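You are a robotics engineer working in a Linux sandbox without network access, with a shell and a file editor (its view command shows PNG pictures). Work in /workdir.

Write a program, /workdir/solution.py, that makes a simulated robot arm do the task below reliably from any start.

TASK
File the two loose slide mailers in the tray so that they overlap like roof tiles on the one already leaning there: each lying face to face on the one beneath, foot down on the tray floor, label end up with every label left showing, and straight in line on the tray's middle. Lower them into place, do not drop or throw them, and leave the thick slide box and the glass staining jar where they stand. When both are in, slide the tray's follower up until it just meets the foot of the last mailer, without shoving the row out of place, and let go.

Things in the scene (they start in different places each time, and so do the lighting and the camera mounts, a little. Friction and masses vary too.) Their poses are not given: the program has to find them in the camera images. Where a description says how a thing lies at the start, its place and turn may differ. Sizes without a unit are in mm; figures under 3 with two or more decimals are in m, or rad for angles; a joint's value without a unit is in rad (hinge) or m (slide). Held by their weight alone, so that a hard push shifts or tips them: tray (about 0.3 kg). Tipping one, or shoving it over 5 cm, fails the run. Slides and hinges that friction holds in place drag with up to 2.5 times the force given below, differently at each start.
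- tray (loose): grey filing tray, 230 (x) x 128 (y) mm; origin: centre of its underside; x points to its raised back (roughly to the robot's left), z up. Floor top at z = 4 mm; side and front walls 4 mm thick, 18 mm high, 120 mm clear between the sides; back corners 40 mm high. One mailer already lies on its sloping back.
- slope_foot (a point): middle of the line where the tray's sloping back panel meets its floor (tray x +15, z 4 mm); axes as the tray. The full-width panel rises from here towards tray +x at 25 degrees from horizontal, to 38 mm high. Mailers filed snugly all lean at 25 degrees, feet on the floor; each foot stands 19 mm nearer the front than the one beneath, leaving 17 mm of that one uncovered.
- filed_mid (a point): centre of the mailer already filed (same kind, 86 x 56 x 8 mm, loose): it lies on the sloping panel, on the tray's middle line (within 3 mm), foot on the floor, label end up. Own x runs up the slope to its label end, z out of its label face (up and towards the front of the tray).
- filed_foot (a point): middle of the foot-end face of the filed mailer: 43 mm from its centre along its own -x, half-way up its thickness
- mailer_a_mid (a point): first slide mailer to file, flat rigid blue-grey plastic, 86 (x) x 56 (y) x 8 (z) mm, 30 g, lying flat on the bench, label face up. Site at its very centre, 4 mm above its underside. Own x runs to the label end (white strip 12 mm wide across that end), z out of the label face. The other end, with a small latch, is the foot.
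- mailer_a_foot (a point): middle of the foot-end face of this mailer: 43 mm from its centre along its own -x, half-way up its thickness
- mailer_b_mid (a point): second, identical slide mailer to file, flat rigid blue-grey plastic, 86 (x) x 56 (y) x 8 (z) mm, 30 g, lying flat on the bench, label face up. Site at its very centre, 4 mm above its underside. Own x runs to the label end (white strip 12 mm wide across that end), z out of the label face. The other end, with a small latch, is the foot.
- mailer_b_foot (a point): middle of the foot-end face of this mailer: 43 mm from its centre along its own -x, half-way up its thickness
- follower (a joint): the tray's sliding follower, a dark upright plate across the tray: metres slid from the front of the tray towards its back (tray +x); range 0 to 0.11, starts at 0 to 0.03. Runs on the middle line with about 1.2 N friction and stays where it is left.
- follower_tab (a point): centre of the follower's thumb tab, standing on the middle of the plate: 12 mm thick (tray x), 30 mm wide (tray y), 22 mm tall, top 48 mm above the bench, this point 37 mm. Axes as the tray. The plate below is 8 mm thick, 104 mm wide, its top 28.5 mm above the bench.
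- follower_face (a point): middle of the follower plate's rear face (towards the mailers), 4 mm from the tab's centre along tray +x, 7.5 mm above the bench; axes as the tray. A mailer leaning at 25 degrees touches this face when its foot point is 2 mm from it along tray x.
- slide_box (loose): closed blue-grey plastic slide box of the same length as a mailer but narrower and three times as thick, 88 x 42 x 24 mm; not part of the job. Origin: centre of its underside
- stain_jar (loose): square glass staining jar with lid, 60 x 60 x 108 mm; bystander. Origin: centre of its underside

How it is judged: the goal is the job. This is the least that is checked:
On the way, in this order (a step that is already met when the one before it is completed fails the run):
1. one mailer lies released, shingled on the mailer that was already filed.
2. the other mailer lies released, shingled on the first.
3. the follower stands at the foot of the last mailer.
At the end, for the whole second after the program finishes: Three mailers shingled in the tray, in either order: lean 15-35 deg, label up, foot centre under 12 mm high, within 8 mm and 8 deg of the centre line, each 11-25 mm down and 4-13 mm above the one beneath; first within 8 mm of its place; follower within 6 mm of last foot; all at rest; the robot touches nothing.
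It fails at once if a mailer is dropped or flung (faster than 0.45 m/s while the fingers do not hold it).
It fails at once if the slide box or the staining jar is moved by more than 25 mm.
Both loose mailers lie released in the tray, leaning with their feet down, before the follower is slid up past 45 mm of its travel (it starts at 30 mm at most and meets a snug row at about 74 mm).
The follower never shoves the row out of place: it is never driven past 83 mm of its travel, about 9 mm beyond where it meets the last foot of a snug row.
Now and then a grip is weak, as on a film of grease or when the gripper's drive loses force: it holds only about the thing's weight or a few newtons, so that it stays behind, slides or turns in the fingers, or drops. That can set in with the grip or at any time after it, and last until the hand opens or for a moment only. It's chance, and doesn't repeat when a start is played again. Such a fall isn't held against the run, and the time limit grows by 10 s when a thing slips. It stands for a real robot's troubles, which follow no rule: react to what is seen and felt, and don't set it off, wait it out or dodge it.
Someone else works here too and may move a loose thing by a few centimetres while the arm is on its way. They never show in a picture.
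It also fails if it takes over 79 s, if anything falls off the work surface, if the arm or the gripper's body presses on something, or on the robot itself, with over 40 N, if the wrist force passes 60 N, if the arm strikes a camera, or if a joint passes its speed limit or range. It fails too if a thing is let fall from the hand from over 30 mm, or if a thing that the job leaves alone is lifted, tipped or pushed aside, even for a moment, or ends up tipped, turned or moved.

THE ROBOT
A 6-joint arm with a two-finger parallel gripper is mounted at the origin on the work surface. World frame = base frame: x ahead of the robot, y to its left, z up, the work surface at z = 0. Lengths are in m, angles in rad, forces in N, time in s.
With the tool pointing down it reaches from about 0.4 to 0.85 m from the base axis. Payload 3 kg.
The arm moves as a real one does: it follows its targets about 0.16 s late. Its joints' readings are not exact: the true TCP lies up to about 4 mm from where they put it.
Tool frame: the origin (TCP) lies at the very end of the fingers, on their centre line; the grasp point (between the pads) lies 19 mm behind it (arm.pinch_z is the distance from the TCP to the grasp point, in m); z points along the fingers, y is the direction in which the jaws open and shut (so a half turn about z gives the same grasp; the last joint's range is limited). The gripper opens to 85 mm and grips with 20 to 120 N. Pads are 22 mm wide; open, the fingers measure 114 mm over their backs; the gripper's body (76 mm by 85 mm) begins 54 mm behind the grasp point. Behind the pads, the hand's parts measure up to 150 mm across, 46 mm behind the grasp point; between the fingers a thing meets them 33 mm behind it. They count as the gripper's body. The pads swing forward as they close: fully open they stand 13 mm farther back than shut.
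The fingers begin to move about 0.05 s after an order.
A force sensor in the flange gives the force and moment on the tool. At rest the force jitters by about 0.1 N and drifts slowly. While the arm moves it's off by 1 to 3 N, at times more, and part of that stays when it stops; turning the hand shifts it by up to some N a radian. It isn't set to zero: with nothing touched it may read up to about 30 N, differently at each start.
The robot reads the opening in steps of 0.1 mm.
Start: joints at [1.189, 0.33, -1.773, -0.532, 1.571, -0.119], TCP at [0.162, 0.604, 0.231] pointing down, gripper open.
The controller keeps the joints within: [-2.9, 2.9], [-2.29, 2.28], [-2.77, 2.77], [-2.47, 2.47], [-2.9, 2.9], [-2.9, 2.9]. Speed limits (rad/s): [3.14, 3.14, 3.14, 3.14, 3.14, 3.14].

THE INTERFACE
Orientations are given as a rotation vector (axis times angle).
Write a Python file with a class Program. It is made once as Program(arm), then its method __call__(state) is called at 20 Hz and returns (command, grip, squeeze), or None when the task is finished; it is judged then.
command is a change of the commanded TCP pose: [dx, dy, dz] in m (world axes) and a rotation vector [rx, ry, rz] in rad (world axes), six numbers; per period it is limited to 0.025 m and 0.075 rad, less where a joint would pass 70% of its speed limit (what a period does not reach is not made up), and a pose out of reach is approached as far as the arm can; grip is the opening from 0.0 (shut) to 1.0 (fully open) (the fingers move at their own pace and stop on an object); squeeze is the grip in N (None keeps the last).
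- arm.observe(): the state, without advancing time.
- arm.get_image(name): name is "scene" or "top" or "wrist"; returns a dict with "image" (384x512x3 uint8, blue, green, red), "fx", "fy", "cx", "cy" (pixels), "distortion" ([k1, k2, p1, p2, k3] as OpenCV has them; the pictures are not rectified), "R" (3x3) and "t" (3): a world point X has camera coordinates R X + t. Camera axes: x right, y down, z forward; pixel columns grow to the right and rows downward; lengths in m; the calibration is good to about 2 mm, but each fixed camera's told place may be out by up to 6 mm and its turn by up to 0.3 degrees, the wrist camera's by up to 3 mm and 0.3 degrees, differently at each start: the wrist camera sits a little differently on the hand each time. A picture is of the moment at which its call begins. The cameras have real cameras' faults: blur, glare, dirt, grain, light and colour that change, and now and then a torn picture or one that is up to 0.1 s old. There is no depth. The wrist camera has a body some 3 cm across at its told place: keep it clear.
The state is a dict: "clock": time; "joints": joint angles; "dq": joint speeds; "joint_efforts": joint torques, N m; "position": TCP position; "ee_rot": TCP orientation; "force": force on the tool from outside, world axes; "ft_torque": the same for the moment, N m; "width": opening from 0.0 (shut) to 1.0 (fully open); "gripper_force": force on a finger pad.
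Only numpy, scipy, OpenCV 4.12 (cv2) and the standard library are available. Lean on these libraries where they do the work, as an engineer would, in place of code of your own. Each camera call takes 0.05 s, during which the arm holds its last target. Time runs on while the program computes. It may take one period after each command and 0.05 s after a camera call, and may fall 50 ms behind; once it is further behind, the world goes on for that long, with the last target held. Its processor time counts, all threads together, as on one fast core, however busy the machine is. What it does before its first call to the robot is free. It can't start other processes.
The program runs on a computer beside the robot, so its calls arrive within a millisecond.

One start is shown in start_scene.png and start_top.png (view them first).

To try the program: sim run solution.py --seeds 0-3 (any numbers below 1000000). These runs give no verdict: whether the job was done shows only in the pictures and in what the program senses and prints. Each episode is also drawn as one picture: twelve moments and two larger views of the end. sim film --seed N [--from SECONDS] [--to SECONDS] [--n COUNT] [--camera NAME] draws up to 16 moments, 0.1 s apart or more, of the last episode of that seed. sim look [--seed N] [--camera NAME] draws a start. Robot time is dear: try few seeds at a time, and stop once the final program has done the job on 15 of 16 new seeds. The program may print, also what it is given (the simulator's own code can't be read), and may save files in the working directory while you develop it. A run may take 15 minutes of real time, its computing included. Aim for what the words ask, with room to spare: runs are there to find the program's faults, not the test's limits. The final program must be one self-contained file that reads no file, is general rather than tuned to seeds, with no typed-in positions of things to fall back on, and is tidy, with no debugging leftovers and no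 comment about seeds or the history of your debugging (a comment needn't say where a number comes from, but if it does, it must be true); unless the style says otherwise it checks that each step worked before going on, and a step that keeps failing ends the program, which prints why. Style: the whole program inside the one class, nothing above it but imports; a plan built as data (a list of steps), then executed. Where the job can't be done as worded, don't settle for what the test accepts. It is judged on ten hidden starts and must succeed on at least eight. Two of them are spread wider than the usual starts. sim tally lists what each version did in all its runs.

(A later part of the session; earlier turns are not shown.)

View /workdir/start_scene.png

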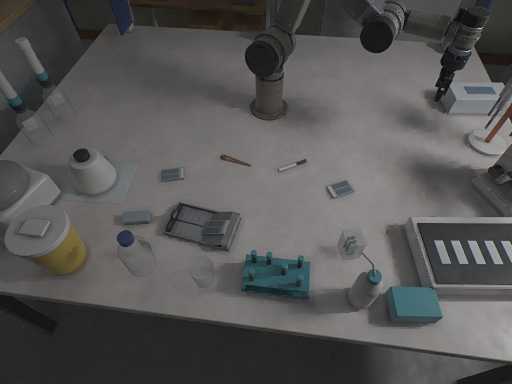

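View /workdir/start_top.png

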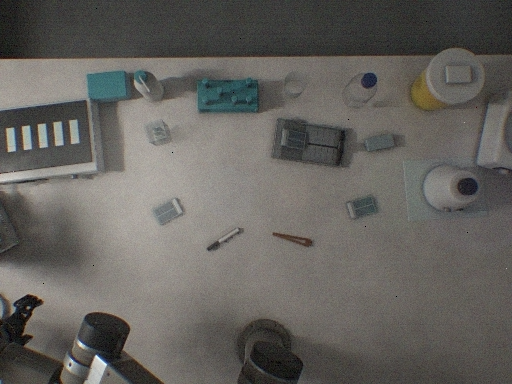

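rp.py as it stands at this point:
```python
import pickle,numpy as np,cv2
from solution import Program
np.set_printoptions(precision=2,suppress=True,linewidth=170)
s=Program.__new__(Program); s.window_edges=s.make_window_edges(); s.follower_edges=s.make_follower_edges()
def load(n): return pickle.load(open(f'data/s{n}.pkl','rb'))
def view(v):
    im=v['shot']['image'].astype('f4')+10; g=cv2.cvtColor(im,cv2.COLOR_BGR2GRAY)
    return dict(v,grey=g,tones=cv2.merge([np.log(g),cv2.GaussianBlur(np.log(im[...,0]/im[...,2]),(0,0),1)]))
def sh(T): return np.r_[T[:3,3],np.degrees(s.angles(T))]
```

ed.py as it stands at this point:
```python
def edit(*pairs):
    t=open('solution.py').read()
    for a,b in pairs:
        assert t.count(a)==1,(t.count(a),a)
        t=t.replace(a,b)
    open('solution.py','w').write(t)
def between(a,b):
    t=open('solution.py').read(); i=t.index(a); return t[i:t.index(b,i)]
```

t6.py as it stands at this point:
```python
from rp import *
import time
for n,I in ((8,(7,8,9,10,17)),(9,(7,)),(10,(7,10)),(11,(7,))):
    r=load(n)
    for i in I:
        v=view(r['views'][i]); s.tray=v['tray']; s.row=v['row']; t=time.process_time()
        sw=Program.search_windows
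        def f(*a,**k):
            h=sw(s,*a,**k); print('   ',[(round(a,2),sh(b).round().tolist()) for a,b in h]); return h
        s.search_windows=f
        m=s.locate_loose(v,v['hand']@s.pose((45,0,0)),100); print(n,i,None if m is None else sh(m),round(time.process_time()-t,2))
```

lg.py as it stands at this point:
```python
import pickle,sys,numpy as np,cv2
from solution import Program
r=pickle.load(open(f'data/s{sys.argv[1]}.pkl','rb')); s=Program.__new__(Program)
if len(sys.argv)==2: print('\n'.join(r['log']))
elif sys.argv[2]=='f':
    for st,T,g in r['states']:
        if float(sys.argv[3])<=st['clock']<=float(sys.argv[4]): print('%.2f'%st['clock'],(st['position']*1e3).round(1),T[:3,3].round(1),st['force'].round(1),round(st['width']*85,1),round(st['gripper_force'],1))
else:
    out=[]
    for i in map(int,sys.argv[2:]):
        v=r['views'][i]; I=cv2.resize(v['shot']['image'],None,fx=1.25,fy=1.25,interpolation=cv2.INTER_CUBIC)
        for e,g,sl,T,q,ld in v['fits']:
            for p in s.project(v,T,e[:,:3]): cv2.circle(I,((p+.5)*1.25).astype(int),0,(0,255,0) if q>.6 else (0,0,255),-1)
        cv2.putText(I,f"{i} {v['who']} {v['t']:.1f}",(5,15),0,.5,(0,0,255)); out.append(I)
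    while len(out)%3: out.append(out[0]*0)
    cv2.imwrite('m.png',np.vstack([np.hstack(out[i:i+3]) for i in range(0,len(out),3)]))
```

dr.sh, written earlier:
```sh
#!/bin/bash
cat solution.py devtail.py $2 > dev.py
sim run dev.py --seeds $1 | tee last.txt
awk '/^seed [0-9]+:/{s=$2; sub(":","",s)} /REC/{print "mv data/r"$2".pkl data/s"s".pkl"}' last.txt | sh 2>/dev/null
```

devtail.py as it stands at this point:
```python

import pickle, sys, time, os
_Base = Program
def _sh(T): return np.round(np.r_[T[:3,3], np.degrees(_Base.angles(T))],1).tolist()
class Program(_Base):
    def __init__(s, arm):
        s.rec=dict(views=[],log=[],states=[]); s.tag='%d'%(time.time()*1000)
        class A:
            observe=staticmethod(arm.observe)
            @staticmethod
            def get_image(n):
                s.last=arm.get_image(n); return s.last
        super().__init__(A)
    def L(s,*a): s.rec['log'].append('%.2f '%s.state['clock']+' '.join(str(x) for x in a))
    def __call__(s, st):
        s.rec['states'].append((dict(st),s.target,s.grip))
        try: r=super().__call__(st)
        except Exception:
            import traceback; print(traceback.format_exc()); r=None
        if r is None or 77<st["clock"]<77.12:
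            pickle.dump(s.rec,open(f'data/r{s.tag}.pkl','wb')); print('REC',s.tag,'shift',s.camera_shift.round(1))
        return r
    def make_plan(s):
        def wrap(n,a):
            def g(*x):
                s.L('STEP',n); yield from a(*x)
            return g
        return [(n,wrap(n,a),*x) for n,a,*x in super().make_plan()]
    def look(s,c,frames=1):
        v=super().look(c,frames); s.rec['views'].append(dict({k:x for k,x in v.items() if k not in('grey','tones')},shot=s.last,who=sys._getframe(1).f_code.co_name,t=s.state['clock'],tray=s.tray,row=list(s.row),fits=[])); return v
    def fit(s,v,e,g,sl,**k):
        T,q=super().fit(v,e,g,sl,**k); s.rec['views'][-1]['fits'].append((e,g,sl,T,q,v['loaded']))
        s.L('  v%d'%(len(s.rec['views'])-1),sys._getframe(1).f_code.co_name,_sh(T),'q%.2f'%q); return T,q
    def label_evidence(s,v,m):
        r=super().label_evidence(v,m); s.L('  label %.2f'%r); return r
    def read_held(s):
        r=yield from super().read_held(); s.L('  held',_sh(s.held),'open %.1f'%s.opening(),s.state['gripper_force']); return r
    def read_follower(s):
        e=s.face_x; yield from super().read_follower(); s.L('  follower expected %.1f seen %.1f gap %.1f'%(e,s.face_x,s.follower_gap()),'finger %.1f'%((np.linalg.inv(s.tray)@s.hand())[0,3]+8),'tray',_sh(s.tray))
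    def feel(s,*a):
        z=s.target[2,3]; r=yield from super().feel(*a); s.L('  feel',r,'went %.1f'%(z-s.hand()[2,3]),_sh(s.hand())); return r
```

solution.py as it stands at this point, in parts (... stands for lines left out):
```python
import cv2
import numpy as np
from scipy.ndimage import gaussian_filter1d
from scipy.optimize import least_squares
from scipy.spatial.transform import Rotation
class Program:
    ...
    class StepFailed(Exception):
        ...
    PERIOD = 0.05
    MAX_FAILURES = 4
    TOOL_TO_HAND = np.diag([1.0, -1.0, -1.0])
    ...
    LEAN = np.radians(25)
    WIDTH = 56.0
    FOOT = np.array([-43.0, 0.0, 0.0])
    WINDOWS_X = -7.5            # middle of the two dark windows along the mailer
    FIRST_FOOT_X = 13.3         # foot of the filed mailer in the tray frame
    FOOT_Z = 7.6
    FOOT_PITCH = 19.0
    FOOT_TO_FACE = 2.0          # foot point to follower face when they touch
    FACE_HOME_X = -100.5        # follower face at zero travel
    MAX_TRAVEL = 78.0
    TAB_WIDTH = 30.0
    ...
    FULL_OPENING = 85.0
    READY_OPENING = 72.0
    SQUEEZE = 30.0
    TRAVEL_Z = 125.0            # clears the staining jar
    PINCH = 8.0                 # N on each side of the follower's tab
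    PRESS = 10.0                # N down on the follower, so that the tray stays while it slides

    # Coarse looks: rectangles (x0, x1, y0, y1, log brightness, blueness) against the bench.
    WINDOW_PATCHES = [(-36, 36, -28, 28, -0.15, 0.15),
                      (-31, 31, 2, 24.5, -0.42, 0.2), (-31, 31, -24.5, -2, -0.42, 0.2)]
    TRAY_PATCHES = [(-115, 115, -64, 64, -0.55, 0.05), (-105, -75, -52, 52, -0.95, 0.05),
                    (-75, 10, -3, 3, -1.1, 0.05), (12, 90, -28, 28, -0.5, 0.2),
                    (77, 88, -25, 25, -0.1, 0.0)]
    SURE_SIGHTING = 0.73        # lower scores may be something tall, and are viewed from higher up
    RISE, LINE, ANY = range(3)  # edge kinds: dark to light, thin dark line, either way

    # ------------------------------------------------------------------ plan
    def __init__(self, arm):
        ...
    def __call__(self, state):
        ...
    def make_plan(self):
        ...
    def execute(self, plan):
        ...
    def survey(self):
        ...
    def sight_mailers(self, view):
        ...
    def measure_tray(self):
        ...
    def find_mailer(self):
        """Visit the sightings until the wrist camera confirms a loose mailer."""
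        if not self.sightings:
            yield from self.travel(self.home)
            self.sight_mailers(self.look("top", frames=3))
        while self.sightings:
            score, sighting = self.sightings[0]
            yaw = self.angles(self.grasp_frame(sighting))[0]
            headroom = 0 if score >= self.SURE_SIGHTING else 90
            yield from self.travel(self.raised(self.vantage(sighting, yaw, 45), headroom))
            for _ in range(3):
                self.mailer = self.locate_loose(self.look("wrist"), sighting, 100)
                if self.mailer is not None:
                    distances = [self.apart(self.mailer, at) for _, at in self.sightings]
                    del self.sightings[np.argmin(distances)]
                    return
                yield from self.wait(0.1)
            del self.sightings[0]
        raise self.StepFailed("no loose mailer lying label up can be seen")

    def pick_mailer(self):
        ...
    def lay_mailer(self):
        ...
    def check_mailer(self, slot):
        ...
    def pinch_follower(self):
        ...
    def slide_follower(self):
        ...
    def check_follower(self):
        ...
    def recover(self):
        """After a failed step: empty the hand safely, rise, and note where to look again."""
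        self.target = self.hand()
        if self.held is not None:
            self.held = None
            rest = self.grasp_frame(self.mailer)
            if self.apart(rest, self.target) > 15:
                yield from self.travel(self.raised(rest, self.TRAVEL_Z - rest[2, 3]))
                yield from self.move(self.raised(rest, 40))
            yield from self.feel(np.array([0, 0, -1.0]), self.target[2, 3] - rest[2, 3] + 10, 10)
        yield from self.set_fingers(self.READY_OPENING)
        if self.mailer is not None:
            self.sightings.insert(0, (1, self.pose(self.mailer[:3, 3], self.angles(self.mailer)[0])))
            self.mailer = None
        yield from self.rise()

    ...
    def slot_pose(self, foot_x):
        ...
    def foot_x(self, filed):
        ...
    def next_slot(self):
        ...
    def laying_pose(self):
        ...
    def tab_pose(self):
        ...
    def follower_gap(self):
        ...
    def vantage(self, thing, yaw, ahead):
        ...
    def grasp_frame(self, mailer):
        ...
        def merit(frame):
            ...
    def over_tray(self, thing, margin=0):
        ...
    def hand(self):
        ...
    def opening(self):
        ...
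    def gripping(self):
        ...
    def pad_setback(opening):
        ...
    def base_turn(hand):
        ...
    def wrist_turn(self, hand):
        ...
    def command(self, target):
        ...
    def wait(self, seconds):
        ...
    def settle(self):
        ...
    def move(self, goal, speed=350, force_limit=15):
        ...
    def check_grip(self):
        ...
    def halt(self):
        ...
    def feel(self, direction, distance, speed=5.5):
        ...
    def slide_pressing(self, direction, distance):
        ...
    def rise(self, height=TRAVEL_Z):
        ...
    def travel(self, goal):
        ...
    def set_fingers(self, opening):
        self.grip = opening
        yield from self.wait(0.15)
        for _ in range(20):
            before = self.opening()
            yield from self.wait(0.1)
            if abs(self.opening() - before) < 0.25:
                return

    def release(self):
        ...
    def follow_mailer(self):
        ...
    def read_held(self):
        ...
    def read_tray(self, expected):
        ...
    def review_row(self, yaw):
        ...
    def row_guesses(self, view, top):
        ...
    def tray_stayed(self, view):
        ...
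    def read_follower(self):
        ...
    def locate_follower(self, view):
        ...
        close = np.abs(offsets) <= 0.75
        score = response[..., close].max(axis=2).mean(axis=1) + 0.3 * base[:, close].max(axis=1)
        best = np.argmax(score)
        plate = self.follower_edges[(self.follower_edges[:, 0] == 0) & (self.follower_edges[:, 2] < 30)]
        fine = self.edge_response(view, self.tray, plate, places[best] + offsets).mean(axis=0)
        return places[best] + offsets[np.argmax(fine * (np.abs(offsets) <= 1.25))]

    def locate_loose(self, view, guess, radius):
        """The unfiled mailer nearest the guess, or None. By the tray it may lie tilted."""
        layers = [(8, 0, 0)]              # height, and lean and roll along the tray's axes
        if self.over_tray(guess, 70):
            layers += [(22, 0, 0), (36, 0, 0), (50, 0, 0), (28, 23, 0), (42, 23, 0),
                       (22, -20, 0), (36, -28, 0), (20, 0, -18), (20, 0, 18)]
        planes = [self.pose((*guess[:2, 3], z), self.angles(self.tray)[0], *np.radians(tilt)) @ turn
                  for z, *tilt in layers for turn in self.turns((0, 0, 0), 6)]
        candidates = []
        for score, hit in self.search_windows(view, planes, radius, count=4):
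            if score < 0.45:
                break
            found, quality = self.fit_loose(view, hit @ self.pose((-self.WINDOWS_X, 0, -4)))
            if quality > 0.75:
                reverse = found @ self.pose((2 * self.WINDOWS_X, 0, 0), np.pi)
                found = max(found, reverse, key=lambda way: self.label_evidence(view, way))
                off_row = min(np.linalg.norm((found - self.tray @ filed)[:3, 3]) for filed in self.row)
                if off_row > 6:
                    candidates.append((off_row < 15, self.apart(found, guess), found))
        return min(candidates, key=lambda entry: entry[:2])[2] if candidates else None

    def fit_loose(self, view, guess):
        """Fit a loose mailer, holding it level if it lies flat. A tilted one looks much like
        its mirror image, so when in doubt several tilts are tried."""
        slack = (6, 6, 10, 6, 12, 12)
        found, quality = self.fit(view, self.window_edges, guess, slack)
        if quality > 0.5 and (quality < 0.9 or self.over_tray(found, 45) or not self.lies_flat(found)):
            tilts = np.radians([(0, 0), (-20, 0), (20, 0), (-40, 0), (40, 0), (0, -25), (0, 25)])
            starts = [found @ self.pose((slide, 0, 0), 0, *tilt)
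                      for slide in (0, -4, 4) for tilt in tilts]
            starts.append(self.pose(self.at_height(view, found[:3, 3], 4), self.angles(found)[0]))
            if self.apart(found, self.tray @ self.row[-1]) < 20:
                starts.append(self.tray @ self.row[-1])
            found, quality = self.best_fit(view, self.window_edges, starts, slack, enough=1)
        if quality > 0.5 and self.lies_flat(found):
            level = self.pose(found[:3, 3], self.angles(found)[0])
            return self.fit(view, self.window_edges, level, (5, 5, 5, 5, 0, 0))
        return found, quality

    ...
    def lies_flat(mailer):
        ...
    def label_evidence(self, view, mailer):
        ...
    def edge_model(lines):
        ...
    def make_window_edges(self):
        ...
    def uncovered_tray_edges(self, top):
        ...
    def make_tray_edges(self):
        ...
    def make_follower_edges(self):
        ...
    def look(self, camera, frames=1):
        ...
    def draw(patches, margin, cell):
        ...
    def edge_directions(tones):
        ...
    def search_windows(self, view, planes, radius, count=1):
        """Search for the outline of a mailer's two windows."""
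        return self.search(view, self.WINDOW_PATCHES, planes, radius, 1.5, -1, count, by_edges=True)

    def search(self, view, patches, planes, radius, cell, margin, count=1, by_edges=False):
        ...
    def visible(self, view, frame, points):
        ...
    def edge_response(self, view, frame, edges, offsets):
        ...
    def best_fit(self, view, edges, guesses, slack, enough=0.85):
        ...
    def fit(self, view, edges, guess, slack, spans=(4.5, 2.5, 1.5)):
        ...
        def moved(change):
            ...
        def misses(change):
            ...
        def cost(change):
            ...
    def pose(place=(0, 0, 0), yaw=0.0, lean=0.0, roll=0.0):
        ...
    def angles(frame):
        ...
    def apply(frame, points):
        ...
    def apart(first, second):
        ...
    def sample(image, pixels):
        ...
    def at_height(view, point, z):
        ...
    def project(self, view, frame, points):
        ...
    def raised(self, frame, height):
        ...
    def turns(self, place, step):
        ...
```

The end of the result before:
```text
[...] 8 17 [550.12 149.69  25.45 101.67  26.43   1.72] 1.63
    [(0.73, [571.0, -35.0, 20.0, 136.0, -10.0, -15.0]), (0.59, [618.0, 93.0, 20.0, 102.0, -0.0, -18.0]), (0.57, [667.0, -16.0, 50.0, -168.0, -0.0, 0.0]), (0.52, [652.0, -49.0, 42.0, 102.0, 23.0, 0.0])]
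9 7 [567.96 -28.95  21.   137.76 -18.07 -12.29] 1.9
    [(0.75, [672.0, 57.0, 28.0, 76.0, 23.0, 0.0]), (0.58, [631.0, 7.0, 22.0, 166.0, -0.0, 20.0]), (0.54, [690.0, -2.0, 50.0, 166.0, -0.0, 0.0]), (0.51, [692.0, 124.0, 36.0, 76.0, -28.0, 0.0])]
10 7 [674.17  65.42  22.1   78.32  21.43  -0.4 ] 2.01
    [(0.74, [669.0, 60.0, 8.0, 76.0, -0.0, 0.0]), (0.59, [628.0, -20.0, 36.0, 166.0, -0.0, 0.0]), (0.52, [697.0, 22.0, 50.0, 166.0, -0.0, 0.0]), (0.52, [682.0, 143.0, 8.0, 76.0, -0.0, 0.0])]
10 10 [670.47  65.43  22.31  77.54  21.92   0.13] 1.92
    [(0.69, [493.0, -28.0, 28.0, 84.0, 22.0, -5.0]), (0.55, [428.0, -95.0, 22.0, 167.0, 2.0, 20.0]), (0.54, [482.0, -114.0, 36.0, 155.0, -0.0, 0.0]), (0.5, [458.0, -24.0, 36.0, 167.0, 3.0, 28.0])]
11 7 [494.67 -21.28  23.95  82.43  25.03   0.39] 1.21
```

```bash
cd /workdir; cat > t7.py <<'E'
from rp import *
import time
C=[(8,7,(554,58)),(8,17,(554,58)),(9,7,(571,-35)),(10,7,(672,57)),(11,7,(493,-28))]
C=[(view(load(n)['views'][i]),p) for n,i,p in C]
layers=[(8,0,0),(22, 0, 0), (36, 0, 0), (50, 0, 0), (28, 23, 0), (42, 23, 0),(22, -20, 0), (36, -28, 0), (20, 0, -18), (20, 0, 18)]
for cell,eps,bl,mg in ((1.5,.15,.6,-1),(1.5,.06,.6,-1),(2,.15,.6,-1),(2,.07,.6,-1),(2,.07,.6,-2),(1.5,.06,.6,-2.5)):
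    def ed(t):
        g=cv2.GaussianBlur(t[...,0],(0,0),bl); dx,dy=cv2.Sobel(g,-1,1,0),cv2.Sobel(g,-1,0,1); e=.3 if t.shape[0]<45 and eps<.1 else eps; z=np.sqrt(dx*dx+dy*dy+e**2); return cv2.merge([dx/z,dy/z])
    s.edge_directions=ed; o=[]
    for v,p in C:
        g=v['hand']@s.pose((45,0,0)); planes=[s.pose((*g[:2,3],z),s.angles(v['tray'])[0],*np.radians(t))@u for z,*t in layers for u in s.turns((0,0,0),6)]
        o.append(' '.join('%d%s'%(a*100,'*' if np.linalg.norm(h[:2,3]-p)<14 else '') for a,h in s.search_windows(v,planes,100,6)))
    print(cell,eps,mg,' | '.join(o))
E
python3 t7.py
```

```text
1.5 0.15 -1 69 56 54 49 48 45 | 67 52 52 50 50 48 | 73* 58 56 52 51 50 | 75* 58 54 50 49 47 | 68* 54 53 49 42 42
1.5 0.06 -1 80 61 61 56 53 52 | 77 63 58 57 56 54 | 83* 67 60 58 55 53 | 84* 65 59 56 55 53 | 78* 62 57 55 48 48
2 0.15 -1 69 56 54 49 48 45 | 67 52 52 50 50 48 | 73* 58 56 52 51 50 | 75* 58 54 50 49 47 | 68* 54 53 49 42 42
2 0.07 -1 79 61 61 55 52 52 | 77 62 57 56 56 54 | 83* 67 60 57 54 53 | 84* 65 59 56 54 52 | 77* 61 56 55 47 46
2 0.07 -2 79 61 61 55 52 52 | 77 62 57 56 56 54 | 83* 67 60 57 54 53 | 84* 65 59 56 54 52 | 77* 61 56 55 47 46
1.5 0.06 -2.5 80 61 61 56 53 52 | 77 63 58 57 56 54 | 83* 67 60 58 55 53 | 84* 65 59 56 55 53 | 78* 62 57 55 48 48
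```

```bash
cd /workdir; sed -i 's/s.search_windows(v,planes,100,6)/s.search(v,s.WINDOW_PATCHES,planes,100,cell,mg,6,True)/' t7.py; python3 t7.py; python3 - <<'E'
from rp import *
v=view(load(8)['views'][7]); s.tray=v['tray']; s.row=v['row']
T,q=s.fit_loose(v,s.pose((555.87,65.39,31.98),*np.radians([75.16,-24.13,-11.25]))); print(sh(T),q, sh(v['hand']@s.pose((45,0,0))))
print(s.project(v,T,np.array([-7.5,0,4])))
print(s.search_windows(v,[T@s.pose((-7.5,0,4))],20)[0][0])
cv2.imwrite('m.png',cv2.resize(v['shot']['image'][20:260,170:350],None,fx=4,fy=4))
E
```

View /workdir/m.png

```text
1.5 0.15 -1 69 56 54 49 48 45 | 67 52 52 50 50 48 | 73* 58 56 52 51 50 | 75* 58 54 50 49 47 | 68* 54 53 49 42 42
1.5 0.06 -1 80 61 61 56 53 52 | 77 63 58 57 56 54 | 83* 67 60 58 55 53 | 84* 65 59 56 55 53 | 78* 62 57 55 48 48
2 0.15 -1 62 57 50 49 48 47 | 60 52 52 51 51 47 | 73* 57 55 51 50 50 | 68* 54 52 49 47 45 | 69* 54 51 49 43 42
2 0.07 -1 72 63 57 56 54 53 | 72 62 58 56 55 55 | 82* 63 61 56 53 53 | 79* 59 58 55 53 53 | 77* 63 56 55 50 49
2 0.07 -2 79 58 58 57 54 54 | 81 65 59 57 53 53 | 83* 77 61 55 55 54 | 85* 64 58 55 55 52 | 90* 65 60 56 49 49
1.5 0.06 -2.5 88 64 59 56 55 52 | 86 67 59 55 53 51 | 82* 78 61 58 54 54 | 85* 67 64 56 55 54 | 90* 63 61 51 48 46
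[555.38  64.02  32.6   75.61 -26.55 -11.87] 0.9776877296080405 [551.9  104.68 124.01 -87.25   0.07  -0.09]
[264.4 100.2]
0.26894643902778625
```

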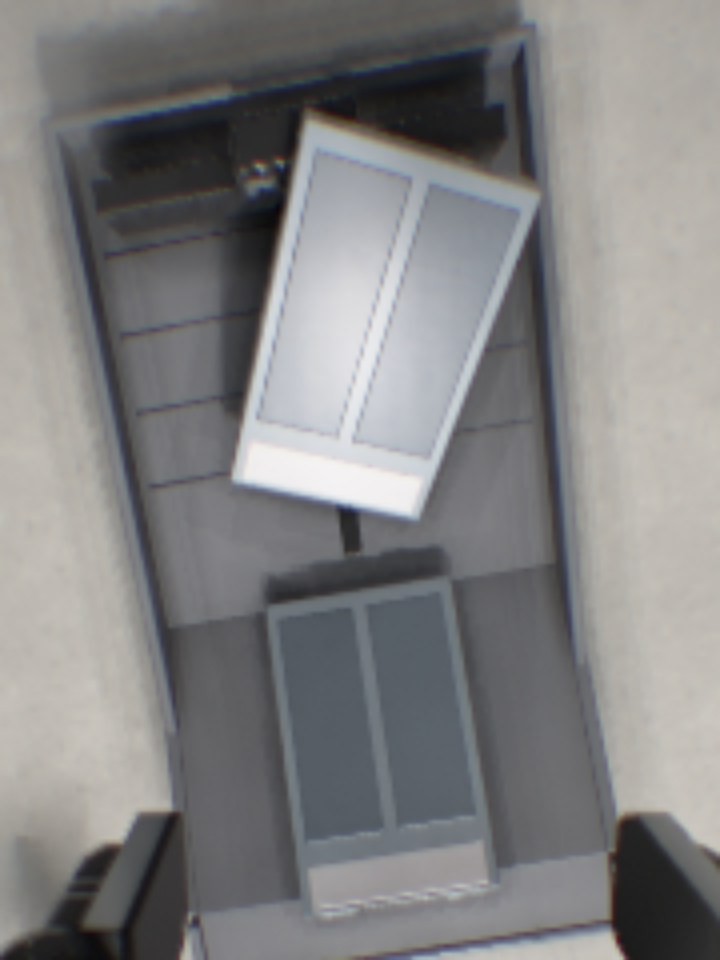

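```bash
cd /workdir; python3 - <<'E'
from ed import *
edit((between('    def locate_loose(','    def fit_loose'),'''    def locate_loose(self, view, guess, radius):
        """An unfiled mailer near the guess, or None."""
        beside_row = None
        for start in self.loose_guesses(view, guess, radius):
            found, quality = self.fit_loose(view, start)
            if quality > 0.78:
                reverse = found @ self.pose((2 * self.WINDOWS_X, 0, 0), np.pi)
                found = max(found, reverse, key=lambda way: self.label_evidence(view, way))
                off_row = min(np.linalg.norm((found - self.tray @ filed)[:3, 3]) for filed in self.row)
                if off_row > 15:
                    return found
                if off_row > 6:           # may be a knocked member of the row: a last resort
                    beside_row = found
        return beside_row

    def loose_guesses(self, view, guess, radius):
        """Rough mailer poses near the guess. By the tray a mailer may lie tilted, and glare
        may hide its windows, so its light outline on the dark tray is searched for too."""
        def planes(layers):
            yaw = self.angles(self.tray)[0]
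            return [self.pose((*guess[:2, 3], z), yaw, *np.radians([lean, roll])) @ turn
                    for z, lean, roll in layers for turn in self.turns((0, 0, 0), 6)]

        by_tray = self.over_tray(guess, 70)
        tilted = [(25, 0, 0), (42, 0, 0), (30, 23, 0), (32, -25, 0), (20, 0, -18), (20, 0, 18)]
        hits = self.search_windows(view, planes([(8, 0, 0)] + (tilted if by_tray else [])), radius, 3)
        for _, hit in hits:
            yield hit @ self.pose((-self.WINDOWS_X, 0, -4))
        if by_tray:
            for _, hit in self.search(view, self.OUTLINE_PATCHES, planes(tilted), radius,
                                      cell=2.5, margin=7, count=2):
                yield from (hit @ self.pose((0, 0, -4), turn) for turn in (0, np.pi))

'''),
("    TRAY_PATCHES =","    OUTLINE_PATCHES = [(-43, 43, -28, 28, 0.8, 0.0)]\n    TRAY_PATCHES ="),
("blueness) against the bench.","blueness) against their surround."),
(between('            yield from self.travel(self.raised(self.vantage(sighting','                if self.mailer is not None:\n                    dist'),'''            vantage = self.raised(self.vantage(sighting, yaw, 45), headroom)
            for aside in (0, 45, -45):
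                yield from self.travel(vantage @ self.pose((0, aside, 0)))
                self.mailer = self.locate_loose(self.look("wrist"), sighting, 100)
'''),
('''                yield from self.wait(0.1)
            del self''','''            del self'''),
("if quality > 0.5 and (quality < 0.9 or","if quality > 0.45 and (quality < 0.9 or"),
("radius, 1.5, -1, count","radius, 1.5, -2, count"),
)
E
sed -i 's/radius, 1.5, -2, count/radius, 1.5, -1, count/' solution.py; python3 t6.py | grep -v '^  '
```

```text
8 7 [555.4   64.03  32.84  75.58 -26.65 -12.01] 1.86
8 8 [555.39  64.03  32.79  75.63 -26.63 -12.1 ] 1.57
8 9 [555.42  64.05  33.03  75.55 -26.74 -12.28] 1.63
8 10 [ 395.66  265.99    2.85 -153.05   -0.      0.  ] 0.91
8 17 [550.12 149.69  25.45 101.67  26.43   1.72] 0.94
9 7 [567.96 -28.95  21.   137.76 -18.07 -12.29] 0.88
10 7 [674.16  65.43  22.1   78.31  21.42  -0.39] 0.83
10 10 [670.47  65.43  22.31  77.54  21.92   0.13] 0.87
11 7 [494.68 -21.26  23.82  82.47  24.92   0.32] 0.92
```

```bash
cd /workdir; ./dr.sh 14-21 | grep -v drawn; cat > sm.py <<'E'
from rp import *
import sys,re
for n in sys.argv[1:]:
    r=load(n); T=[v['tray'] for v in r['views'][3:]]; L=r['log']
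    lab=np.array([float(l.split()[-1]) for l in L if 'label' in l]).reshape(-1,2)
    print(n,'tray moved %.1f'%max(s.apart(t,T[0]) for t in T),'label',np.abs(np.diff(lab)).ravel(),[l.split()[-1] for l in L if 'stayed' in l],[tuple(l.split()[3:6:2]) for l in L if 'expected' in l])
E
python3 sm.py $(seq 14 21)
```

```text
seed 14: ran (44.38 s, 0.78 s of it while the program computed)
  peaks (forces smoothed over 0.04 s; joint_speed as a share of its limit): {'wrist_N': 15.04, 'joint_speed': 0.63}
  printed:
    Mailer 1 leaves 17.3 mm uncovered, -0.3 mm and -0.0 deg off the middle line, leaning 25 deg.
    Mailer 2 leaves 16.5 mm uncovered, -0.5 mm and +0.1 deg off the middle line, leaning 26 deg.
    Follower at 76.2 mm of travel, gap -1.5 mm.
    Done: both mailers are filed and the follower is closed.
    REC 1799220153335 shift [ 1.9 -0.1 -1.3]
seed 15: ran (46.9 s, 0.7 s of it while the program computed)
  peaks (forces smoothed over 0.04 s; joint_speed as a share of its limit): {'wrist_N': 20.44, 'joint_speed': 0.59}
  printed:
    Mailer 1 leaves 17.3 mm uncovered, +0.7 mm and -0.5 deg off the middle line, leaning 26 deg.
    Mailer 2 leaves 17.2 mm uncovered, -0.3 mm and +0.1 deg off the middle line, leaning 25 deg.
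    Follower at 73.5 mm of travel, gap 0.5 mm.
    Done: both mailers are filed and the follower is closed.
    REC 1799220153280 shift [ 1.  -3.6 -2.6]
seed 16: ran (54.53 s, 0.78 s of it while the program computed)
  peaks (forces smoothed over 0.04 s; joint_speed as a share of its limit): {'wrist_N': 23.77, 'joint_speed': 0.6}; upsets: ['mailer_a was moved 20 mm at 1.9 s']
  printed:
    14.1 s: 'pick mailer 1' failed: the mailer slipped from the fingers
    Mailer 1 leaves 18.3 mm uncovered, -0.9 mm and -0.3 deg off the middle line, leaning 25 deg.
    Mailer 2 leaves 17.0 mm uncovered, -0.6 mm and -0.4 deg off the middle line, leaning 26 deg.
    Follower at 73.0 mm of travel, gap -0.1 mm.
    Done: both mailers are filed and the follower is closed.
    REC 1799220153279 shift [ 2.4 -0.9 -2.6]
seed 17: ran (47.43 s, 0.62 s of it while the program computed)
  peaks (forces smoothed over 0.04 s; joint_speed as a share of its limit): {'wrist_N': 18.12, 'joint_speed': 0.58}
  printed:
    Mailer 1 leaves 16.7 mm uncovered, -0.4 mm and -0.2 deg off the middle line, leaning 25 deg.
    Mailer 2 leaves 17.7 mm uncovered, -0.9 mm and +0.2 deg off the middle line, leaning 25 deg.
    Follower at 77.0 mm of travel, gap -2.5 mm.
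    Done: both mailers are filed and the follower is closed.
    REC 1799220153279 shift [-0.9 -0.6 -3.2]
seed 18: ran (46.22 s, 0.62 s of it while the program computed)
  peaks (forces smoothed over 0.04 s; joint_speed as a share of its limit): {'wrist_N': 19.57, 'joint_speed': 0.59}; upsets: ['mailer_a was moved 35 mm at 22.0 s']
  printed:
    Mailer 1 leaves 16.6 mm uncovered, -0.4 mm and -0.1 deg off the middle line, leaning 26 deg.
    Mailer 2 leaves 16.6 mm uncovered, -0.4 mm and +0.1 deg off the middle line, leaning 25 deg.
    Follower at 76.2 mm of travel, gap -1.1 mm.
    Done: both mailers are filed and the follower is closed.
    REC 1799220200926 shift [ 2.5 -0.  -2.6]
seed 19: ran (55.1 s, 0.9 s of it while the program computed)
  peaks (forces smoothed over 0.04 s; joint_speed as a share of its limit): {'wrist_N': 19.93, 'joint_speed': 0.56}
  printed:
    Mailer 1 leaves 16.6 mm uncovered, -0.4 mm and +0.1 deg off the middle line, leaning 25 deg.
    29.9 s: 'pick mailer 2' failed: the mailer slipped from the fingers
    Mailer 2 leaves 17.7 mm uncovered, -0.4 mm and +0.1 deg off the middle line, leaning 26 deg.
    Follower at 73.2 mm of travel, gap 1.1 mm.
    Done: both mailers are filed and the follower is closed.
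    REC 1799220203144 shift [ 1.1 -2.  -1.1]
seed 20: ran (49.83 s, 0.73 s of it while the program computed)
  peaks (forces smoothed over 0.04 s; joint_speed as a share of its limit): {'wrist_N': 19.69, 'joint_speed': 0.45}; upsets: ['mailer_a was moved 26 mm at 6.9 s']
  printed:
    Mailer 1 leaves 16.8 mm uncovered, -0.4 mm and -0.1 deg off the middle line, leaning 26 deg.
    Mailer 2 leaves 17.6 mm uncovered, -0.4 mm and -0.0 deg off the middle line, leaning 26 deg.
    42.8 s: 'check follower' failed: the follower is 5.2 mm short of the last foot
    Follower at 76.5 mm of travel, gap -1.9 mm.
    Done: both mailers are filed and the follower is closed.
    REC 1799220205692 shift [ 0.9 -0.9 -2. ]
seed 21: ran (45.38 s, 0.68 s of it while the program computed)
  peaks (forces smoothed over 0.04 s; joint_speed as a share of its limit): {'wrist_N': 21.97, 'joint_speed': 0.47}
  printed:
    Mailer 1 leaves 17.1 mm uncovered, -1.0 mm and +0.2 deg off the middle line, leaning 26 deg.
    Mailer 2 leaves 17.0 mm uncovered, -1.0 mm and +0.0 deg off the middle line, leaning 25 deg.
    Follower at 76.8 mm of travel, gap -2.1 mm.
    Done: both mailers are filed and the follower is closed.
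    REC 1799220217420 shift [-0.3 -0.2 -1.7]
8 run
14 tray moved 1.4 label [0.41 0.49] ['q0.94', 'q0.97'] [('-100.5', '-78.2'), ('-42.2', '-43.8'), ('-31.8', '-32.0'), ('-26.1', '-26.5'), ('-26.5', '-24.2')]
15 tray moved 1.1 label [0.36 0.36] ['q0.98', 'q0.92'] [('-100.5', '-90.0'), ('-54.0', '-60.5'), ('-32.8', '-31.8'), ('-26.7', '-27.5'), ('-27.5', '-27.0')]
16 tray moved 0.8 label [0.44 0.51 0.52] ['q0.96', 'q0.90'] [('-100.5', '-74.2'), ('-38.2', '-38.5'), ('-33.6', '-33.5'), ('-27.4', '-28.2'), ('-28.2', '-27.5')]
Traceback (most recent call last):
  File "/workdir/sm.py", line 4, in <module>
    r=load(n); T=[v['tray'] for v in r['views'][3:]]; L=r['log']
  File "/workdir/rp.py", line 5, in load
    def load(n): return pickle.load(open(f'data/s{n}.pkl','rb'))
                                    ~~~~^^^^^^^^^^^^^^^^^^^^^^^
FileNotFoundError: [Errno 2] No such file or directory: 'data/s17.pkl'
```

```bash
cd /workdir; sed -i "s/s.tag='%d'%(time.time()\*1000)/s.tag=os.urandom(5).hex()/" devtail.py; python3 sm.py 18 19 20 21; python3 lg.py 20 | sed -n '/STEP pinch/,$p' | cut -c1-130; python3 - <<'E'
from rp import *
out=[]
for n in (14,15,16,18,19,20,21,12,13):
    r=load(n); L=r['log']; o=[]
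    for k,l in enumerate(L):
        if 'expected' in l:
            i=int(L[k-1].split()[1][1:]); w=l.split(); seen=float(w[5]); v=view(r['views'][i]); T=max([f for f in v['fits'] if f[2][0]==3],key=lambda f:f[4])[3]
            E=s.follower_edges; of=seen+np.arange(-6,6.01,.125); m=np.abs(of-seen)<3.2; z=[]
            for sel in ((E[:,2]==28.5)&(E[:,0]==0),(E[:,2]==28.5)&(E[:,0]==-8),(E[:,0]==-9.5),(E[:,2]>6)&(E[:,6]==1)):
                z.append(of[np.argmax(np.tanh(s.edge_response(v,T,E[sel],of)/.15).mean(0)*m)])
            o.append('e%s s%s f%s %s'%(w[3],w[5],w[9],np.round(z,1)))
            if n in(20,21,14) and seen>-34:
                c=s.project(v,T,np.array([seen-2,0,20])).astype(int); I=cv2.resize(v['shot']['image'][c[1]-35:c[1]+35,c[0]-78:c[0]+78],None,fx=4,fy=4,interpolation=cv2.INTER_CUBIC); I=cv2.convertScaleAbs(I,alpha=110/I.mean())
                for p in s.project(v,T@s.pose((seen,0,0)),E[:,:3]): cv2.circle(I,((p-c+[78.5,35.5])*4).astype(int),1,(0,0,255),-1)
                cv2.putText(I,f'{n} {seen}',(5,15),0,.5,(0,0,255)); out.append(I)
    print(n,*o,sep='\n   ')
while len(out)%3: out.append(out[0]*0)
cv2.imwrite('m.png',np.vstack([np.hstack(out[i:i+3]) for i in range(0,len(out),3)]))
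E
```

View /workdir/m.png

```text
18 tray moved 1.1 label [0.77 0.33] ['q0.92', 'q0.94'] [('-100.5', '-82.5'), ('-46.5', '-48.0'), ('-31.5', '-31.5'), ('-25.6', '-24.0'), ('-24.0', '-24.2')]
19 tray moved 1.0 label [0.55 0.37 0.35] ['q1.00', 'q0.99'] [('-100.5', '-83.2'), ('-47.2', '-49.5'), ('-32.3', '-31.8'), ('-26.3', '-27.0'), ('-27.0', '-27.2')]
20 tray moved 1.6 label [0.46 0.68] ['q0.98', 'q0.95'] [('-100.5', '-70.2'), ('-34.2', '-35.2'), ('-26.4', '-26.8'), ('-26.8', '-31.5'), ('-31.5', '-27.5'), ('-26.6', '-26.8'), ('-26.8', '-24.0')]
21 tray moved 1.5 label [0.4  0.35] ['q0.95', 'q0.92'] [('-100.5', '-96.5'), ('-60.5', '-66.8'), ('-32.2', '-33.0'), ('-26.4', '-26.8'), ('-26.8', '-23.8')]
35.63 STEP pinch follower
36.48   v15 best_fit [473.9, -30.5, 24.5, 91.4, 26.0, 0.0] q1.00
36.48   v15 best_fit [473.8, -45.0, -0.3, 91.4, -0.0, 0.0] q0.99
36.48   follower expected -100.5 seen -70.2 gap 44.1 finger -83.2 tray [473.8, -45.0, -0.3, 91.4, -0.0, 0.0]
38.63 STEP slide follower
40.48   v16 best_fit [475.3, -29.6, 24.1, 91.7, 25.2, 0.0] q1.00
40.48   v16 best_fit [475.3, -44.1, -1.0, 91.8, -0.0, 0.0] q0.93
40.48   follower expected -34.2 seen -35.2 gap 8.9 finger -35.3 tray [475.3, -44.1, -1.0, 91.8, -0.0, 0.0]
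41.23   v17 best_fit [475.1, -29.5, 24.2, 91.5, 24.9, 0.2] q1.00
41.23   v17 best_fit [475.0, -43.9, -1.0, 91.7, -0.0, 0.0] q0.97
41.23   follower expected -26.4 seen -26.8 gap 0.2 finger -26.5 tray [475.0, -43.9, -1.0, 91.7, -0.0, 0.0]
41.63 STEP check follower
42.78   v18 best_fit [474.7, -29.9, 24.2, 91.5, 25.5, 0.1] q1.00
42.78   v18 best_fit [474.7, -44.4, -0.7, 91.6, -0.0, 0.0] q0.99
42.78   follower expected -26.8 seen -31.5 gap 5.2 finger -44.9 tray [474.7, -44.4, -0.7, 91.6, -0.0, 0.0]
43.58 STEP pinch follower
44.33   v19 best_fit [474.0, -30.1, 24.4, 91.6, 25.3, 0.3] q1.00
44.33   v19 best_fit [474.1, -44.4, -0.6, 91.6, -0.0, 0.0] q0.96
44.33   follower expected -31.5 seen -27.5 gap 0.9 finger -84.9 tray [474.1, -44.4, -0.6, 91.6, -0.0, 0.0]
46.48 STEP slide follower
46.93   v20 best_fit [475.4, -29.1, 24.3, 91.7, 25.3, 0.5] q1.00
46.93   v20 best_fit [475.4, -43.8, -1.0, 91.7, -0.0, 0.0] q0.98
46.93   follower expected -26.6 seen -26.8 gap 0.5 finger -28.2 tray [475.4, -43.8, -1.0, 91.7, -0.0, 0.0]
47.33 STEP check follower
48.48   v21 best_fit [475.1, -29.2, 24.6, 91.7, 25.8, 0.3] q1.00
48.48   v21 best_fit [475.1, -44.0, -0.8, 91.7, -0.0, 0.0] q0.99
48.48   follower expected -26.8 seen -24.0 gap -1.9 finger -46.6 tray [475.1, -44.0, -0.8, 91.7, -0.0, 0.0]
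14
   e-100.5 s-78.2 f-82.9 [-78.1 -78.4 -78.3 -78.2]
   e-42.2 s-43.8 f-42.3 [-44.4 -46.6 -43.4 -42.3]
   e-31.8 s-32.0 f-30.6 [-32.5 -31.  -32.  -30.8]
   e-26.1 s-26.5 f-24.8 [-26.6 -25.1 -25.6 -24.9]
   e-26.5 s-24.2 f-43.6 [-25.6 -25.3 -25.6 -25.3]
15
   e-100.5 s-90.0 f-83.1 [-91.  -89.  -91.5 -89.1]
   e-54.0 s-60.5 f-60.4 [-60.9 -58.6 -59.2 -58.6]
   e-32.8 s-31.8 f-32.7 [-33.2 -31.3 -31.  -30.9]
   e-26.7 s-27.5 f-27.7 [-28.  -25.9 -26.4 -25.9]
   e-27.5 s-27.0 f-40.5 [-27.1 -30.1 -30.1 -26. ]
16
   e-100.5 s-74.2 f-82.9 [-74.7 -73.4 -74.3 -74.3]
   e-38.2 s-38.5 f-39.0 [-39.8 -38.1 -38.1 -37.8]
   e-33.6 s-33.5 f-33.9 [-34.8 -33.1 -33.2 -32.8]
   e-27.4 s-28.2 f-28.0 [-28.7 -27.1 -27.2 -26.7]
   e-28.2 s-27.5 f-46.8 [-27.1 -30.6 -27.2 -27.2]
18
   e-100.5 s-82.5 f-83.4 [-83.9 -81.2 -83.1 -81.6]
   e-46.5 s-48.0 f-47.4 [-48.5 -47.  -47.1 -46.6]
   e-31.5 s-31.5 f-31.0 [-32.1 -30.5 -30.4 -30.1]
   e-25.6 s-24.0 f-25.2 [-26.4 -26.4 -25.  -26.5]
   e-24.0 s-24.2 f-43.7 [-25.8 -25.3 -25.2 -25.6]
19
   e-100.5 s-83.2 f-83.1 [-82.8 -83.1 -84.3 -83.1]
   e-47.2 s-49.5 f-48.9 [-48.4 -48.6 -48.8 -48. ]
   e-32.3 s-31.8 f-31.8 [-31.3 -31.7 -32.7 -31.7]
   e-26.3 s-27.0 f-26.3 [-25.8 -26.6 -26.2 -26.4]
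   e-27.0 s-27.2 f-43.8 [-26.1 -26.3 -26.7 -26.2]
20
   e-100.5 s-70.2 f-83.2 [-70.7 -72.2 -70.  -69.6]
   e-34.2 s-35.2 f-35.3 [-35.4 -34.8 -35.  -35. ]
   e-26.4 s-26.8 f-26.5 [-26.7 -26.8 -25.9 -26.7]
   e-26.8 s-31.5 f-44.9 [-34.1 -31.5 -31.9 -31.9]
   e-31.5 s-27.5 f-84.9 [-27.4 -26.6 -26.  -26.9]
   e-26.6 s-26.8 f-28.2 [-27.  -27.2 -25.6 -25.4]
   e-26.8 s-24.0 f-46.6 [-26.6 -25.6 -25.6 -25.6]
21
   e-100.5 s-96.5 f-83.0 [-97.1 -99.  -96.1 -95.5]
   e-60.5 s-66.8 f-66.8 [-67.9 -67.2 -66.4 -66.3]
   e-32.2 s-33.0 f-32.5 [-33.5 -32.  -31.9 -31.8]
   e-26.4 s-26.8 f-26.1 [-26.9 -27.  -25.9 -25.3]
   e-26.8 s-23.8 f-38.5 [-26.2 -25.6 -25.4 -25.6]
12
   e-100.5 s-96.8 f-83.7 [-96.  -96.6 -96.3 -96.2]
   e-60.8 s-67.2 f-66.9 [-67.7 -65.8 -66.6 -65.8]
   e-31.7 s-31.8 f-31.3 [-32.  -30.2 -30.3 -30. ]
   e-25.9 s-24.0 f-25.6 [-26.2 -24.8 -24.6 -24.5]
   e-24.0 s-24.0 f-43.5 [-24.9 -24.4 -25.1 -24.8]
13
   e-100.5 s-99.8 f-83.9 [-101.  -102.3  -99.2  -98.9]
   e-63.8 s-70.8 f-70.6 [-69.6 -69.4 -69.8 -69.4]
   e-34.8 s-33.8 f-33.9 [-32.7 -32.7 -33.3 -32.7]
   e-27.7 s-27.8 f-27.9 [-26.7 -26.9 -26.9 -26.6]
   e-27.8 s-27.2 f-41.9 [-28.7 -29.4 -27.2 -27.1]
```

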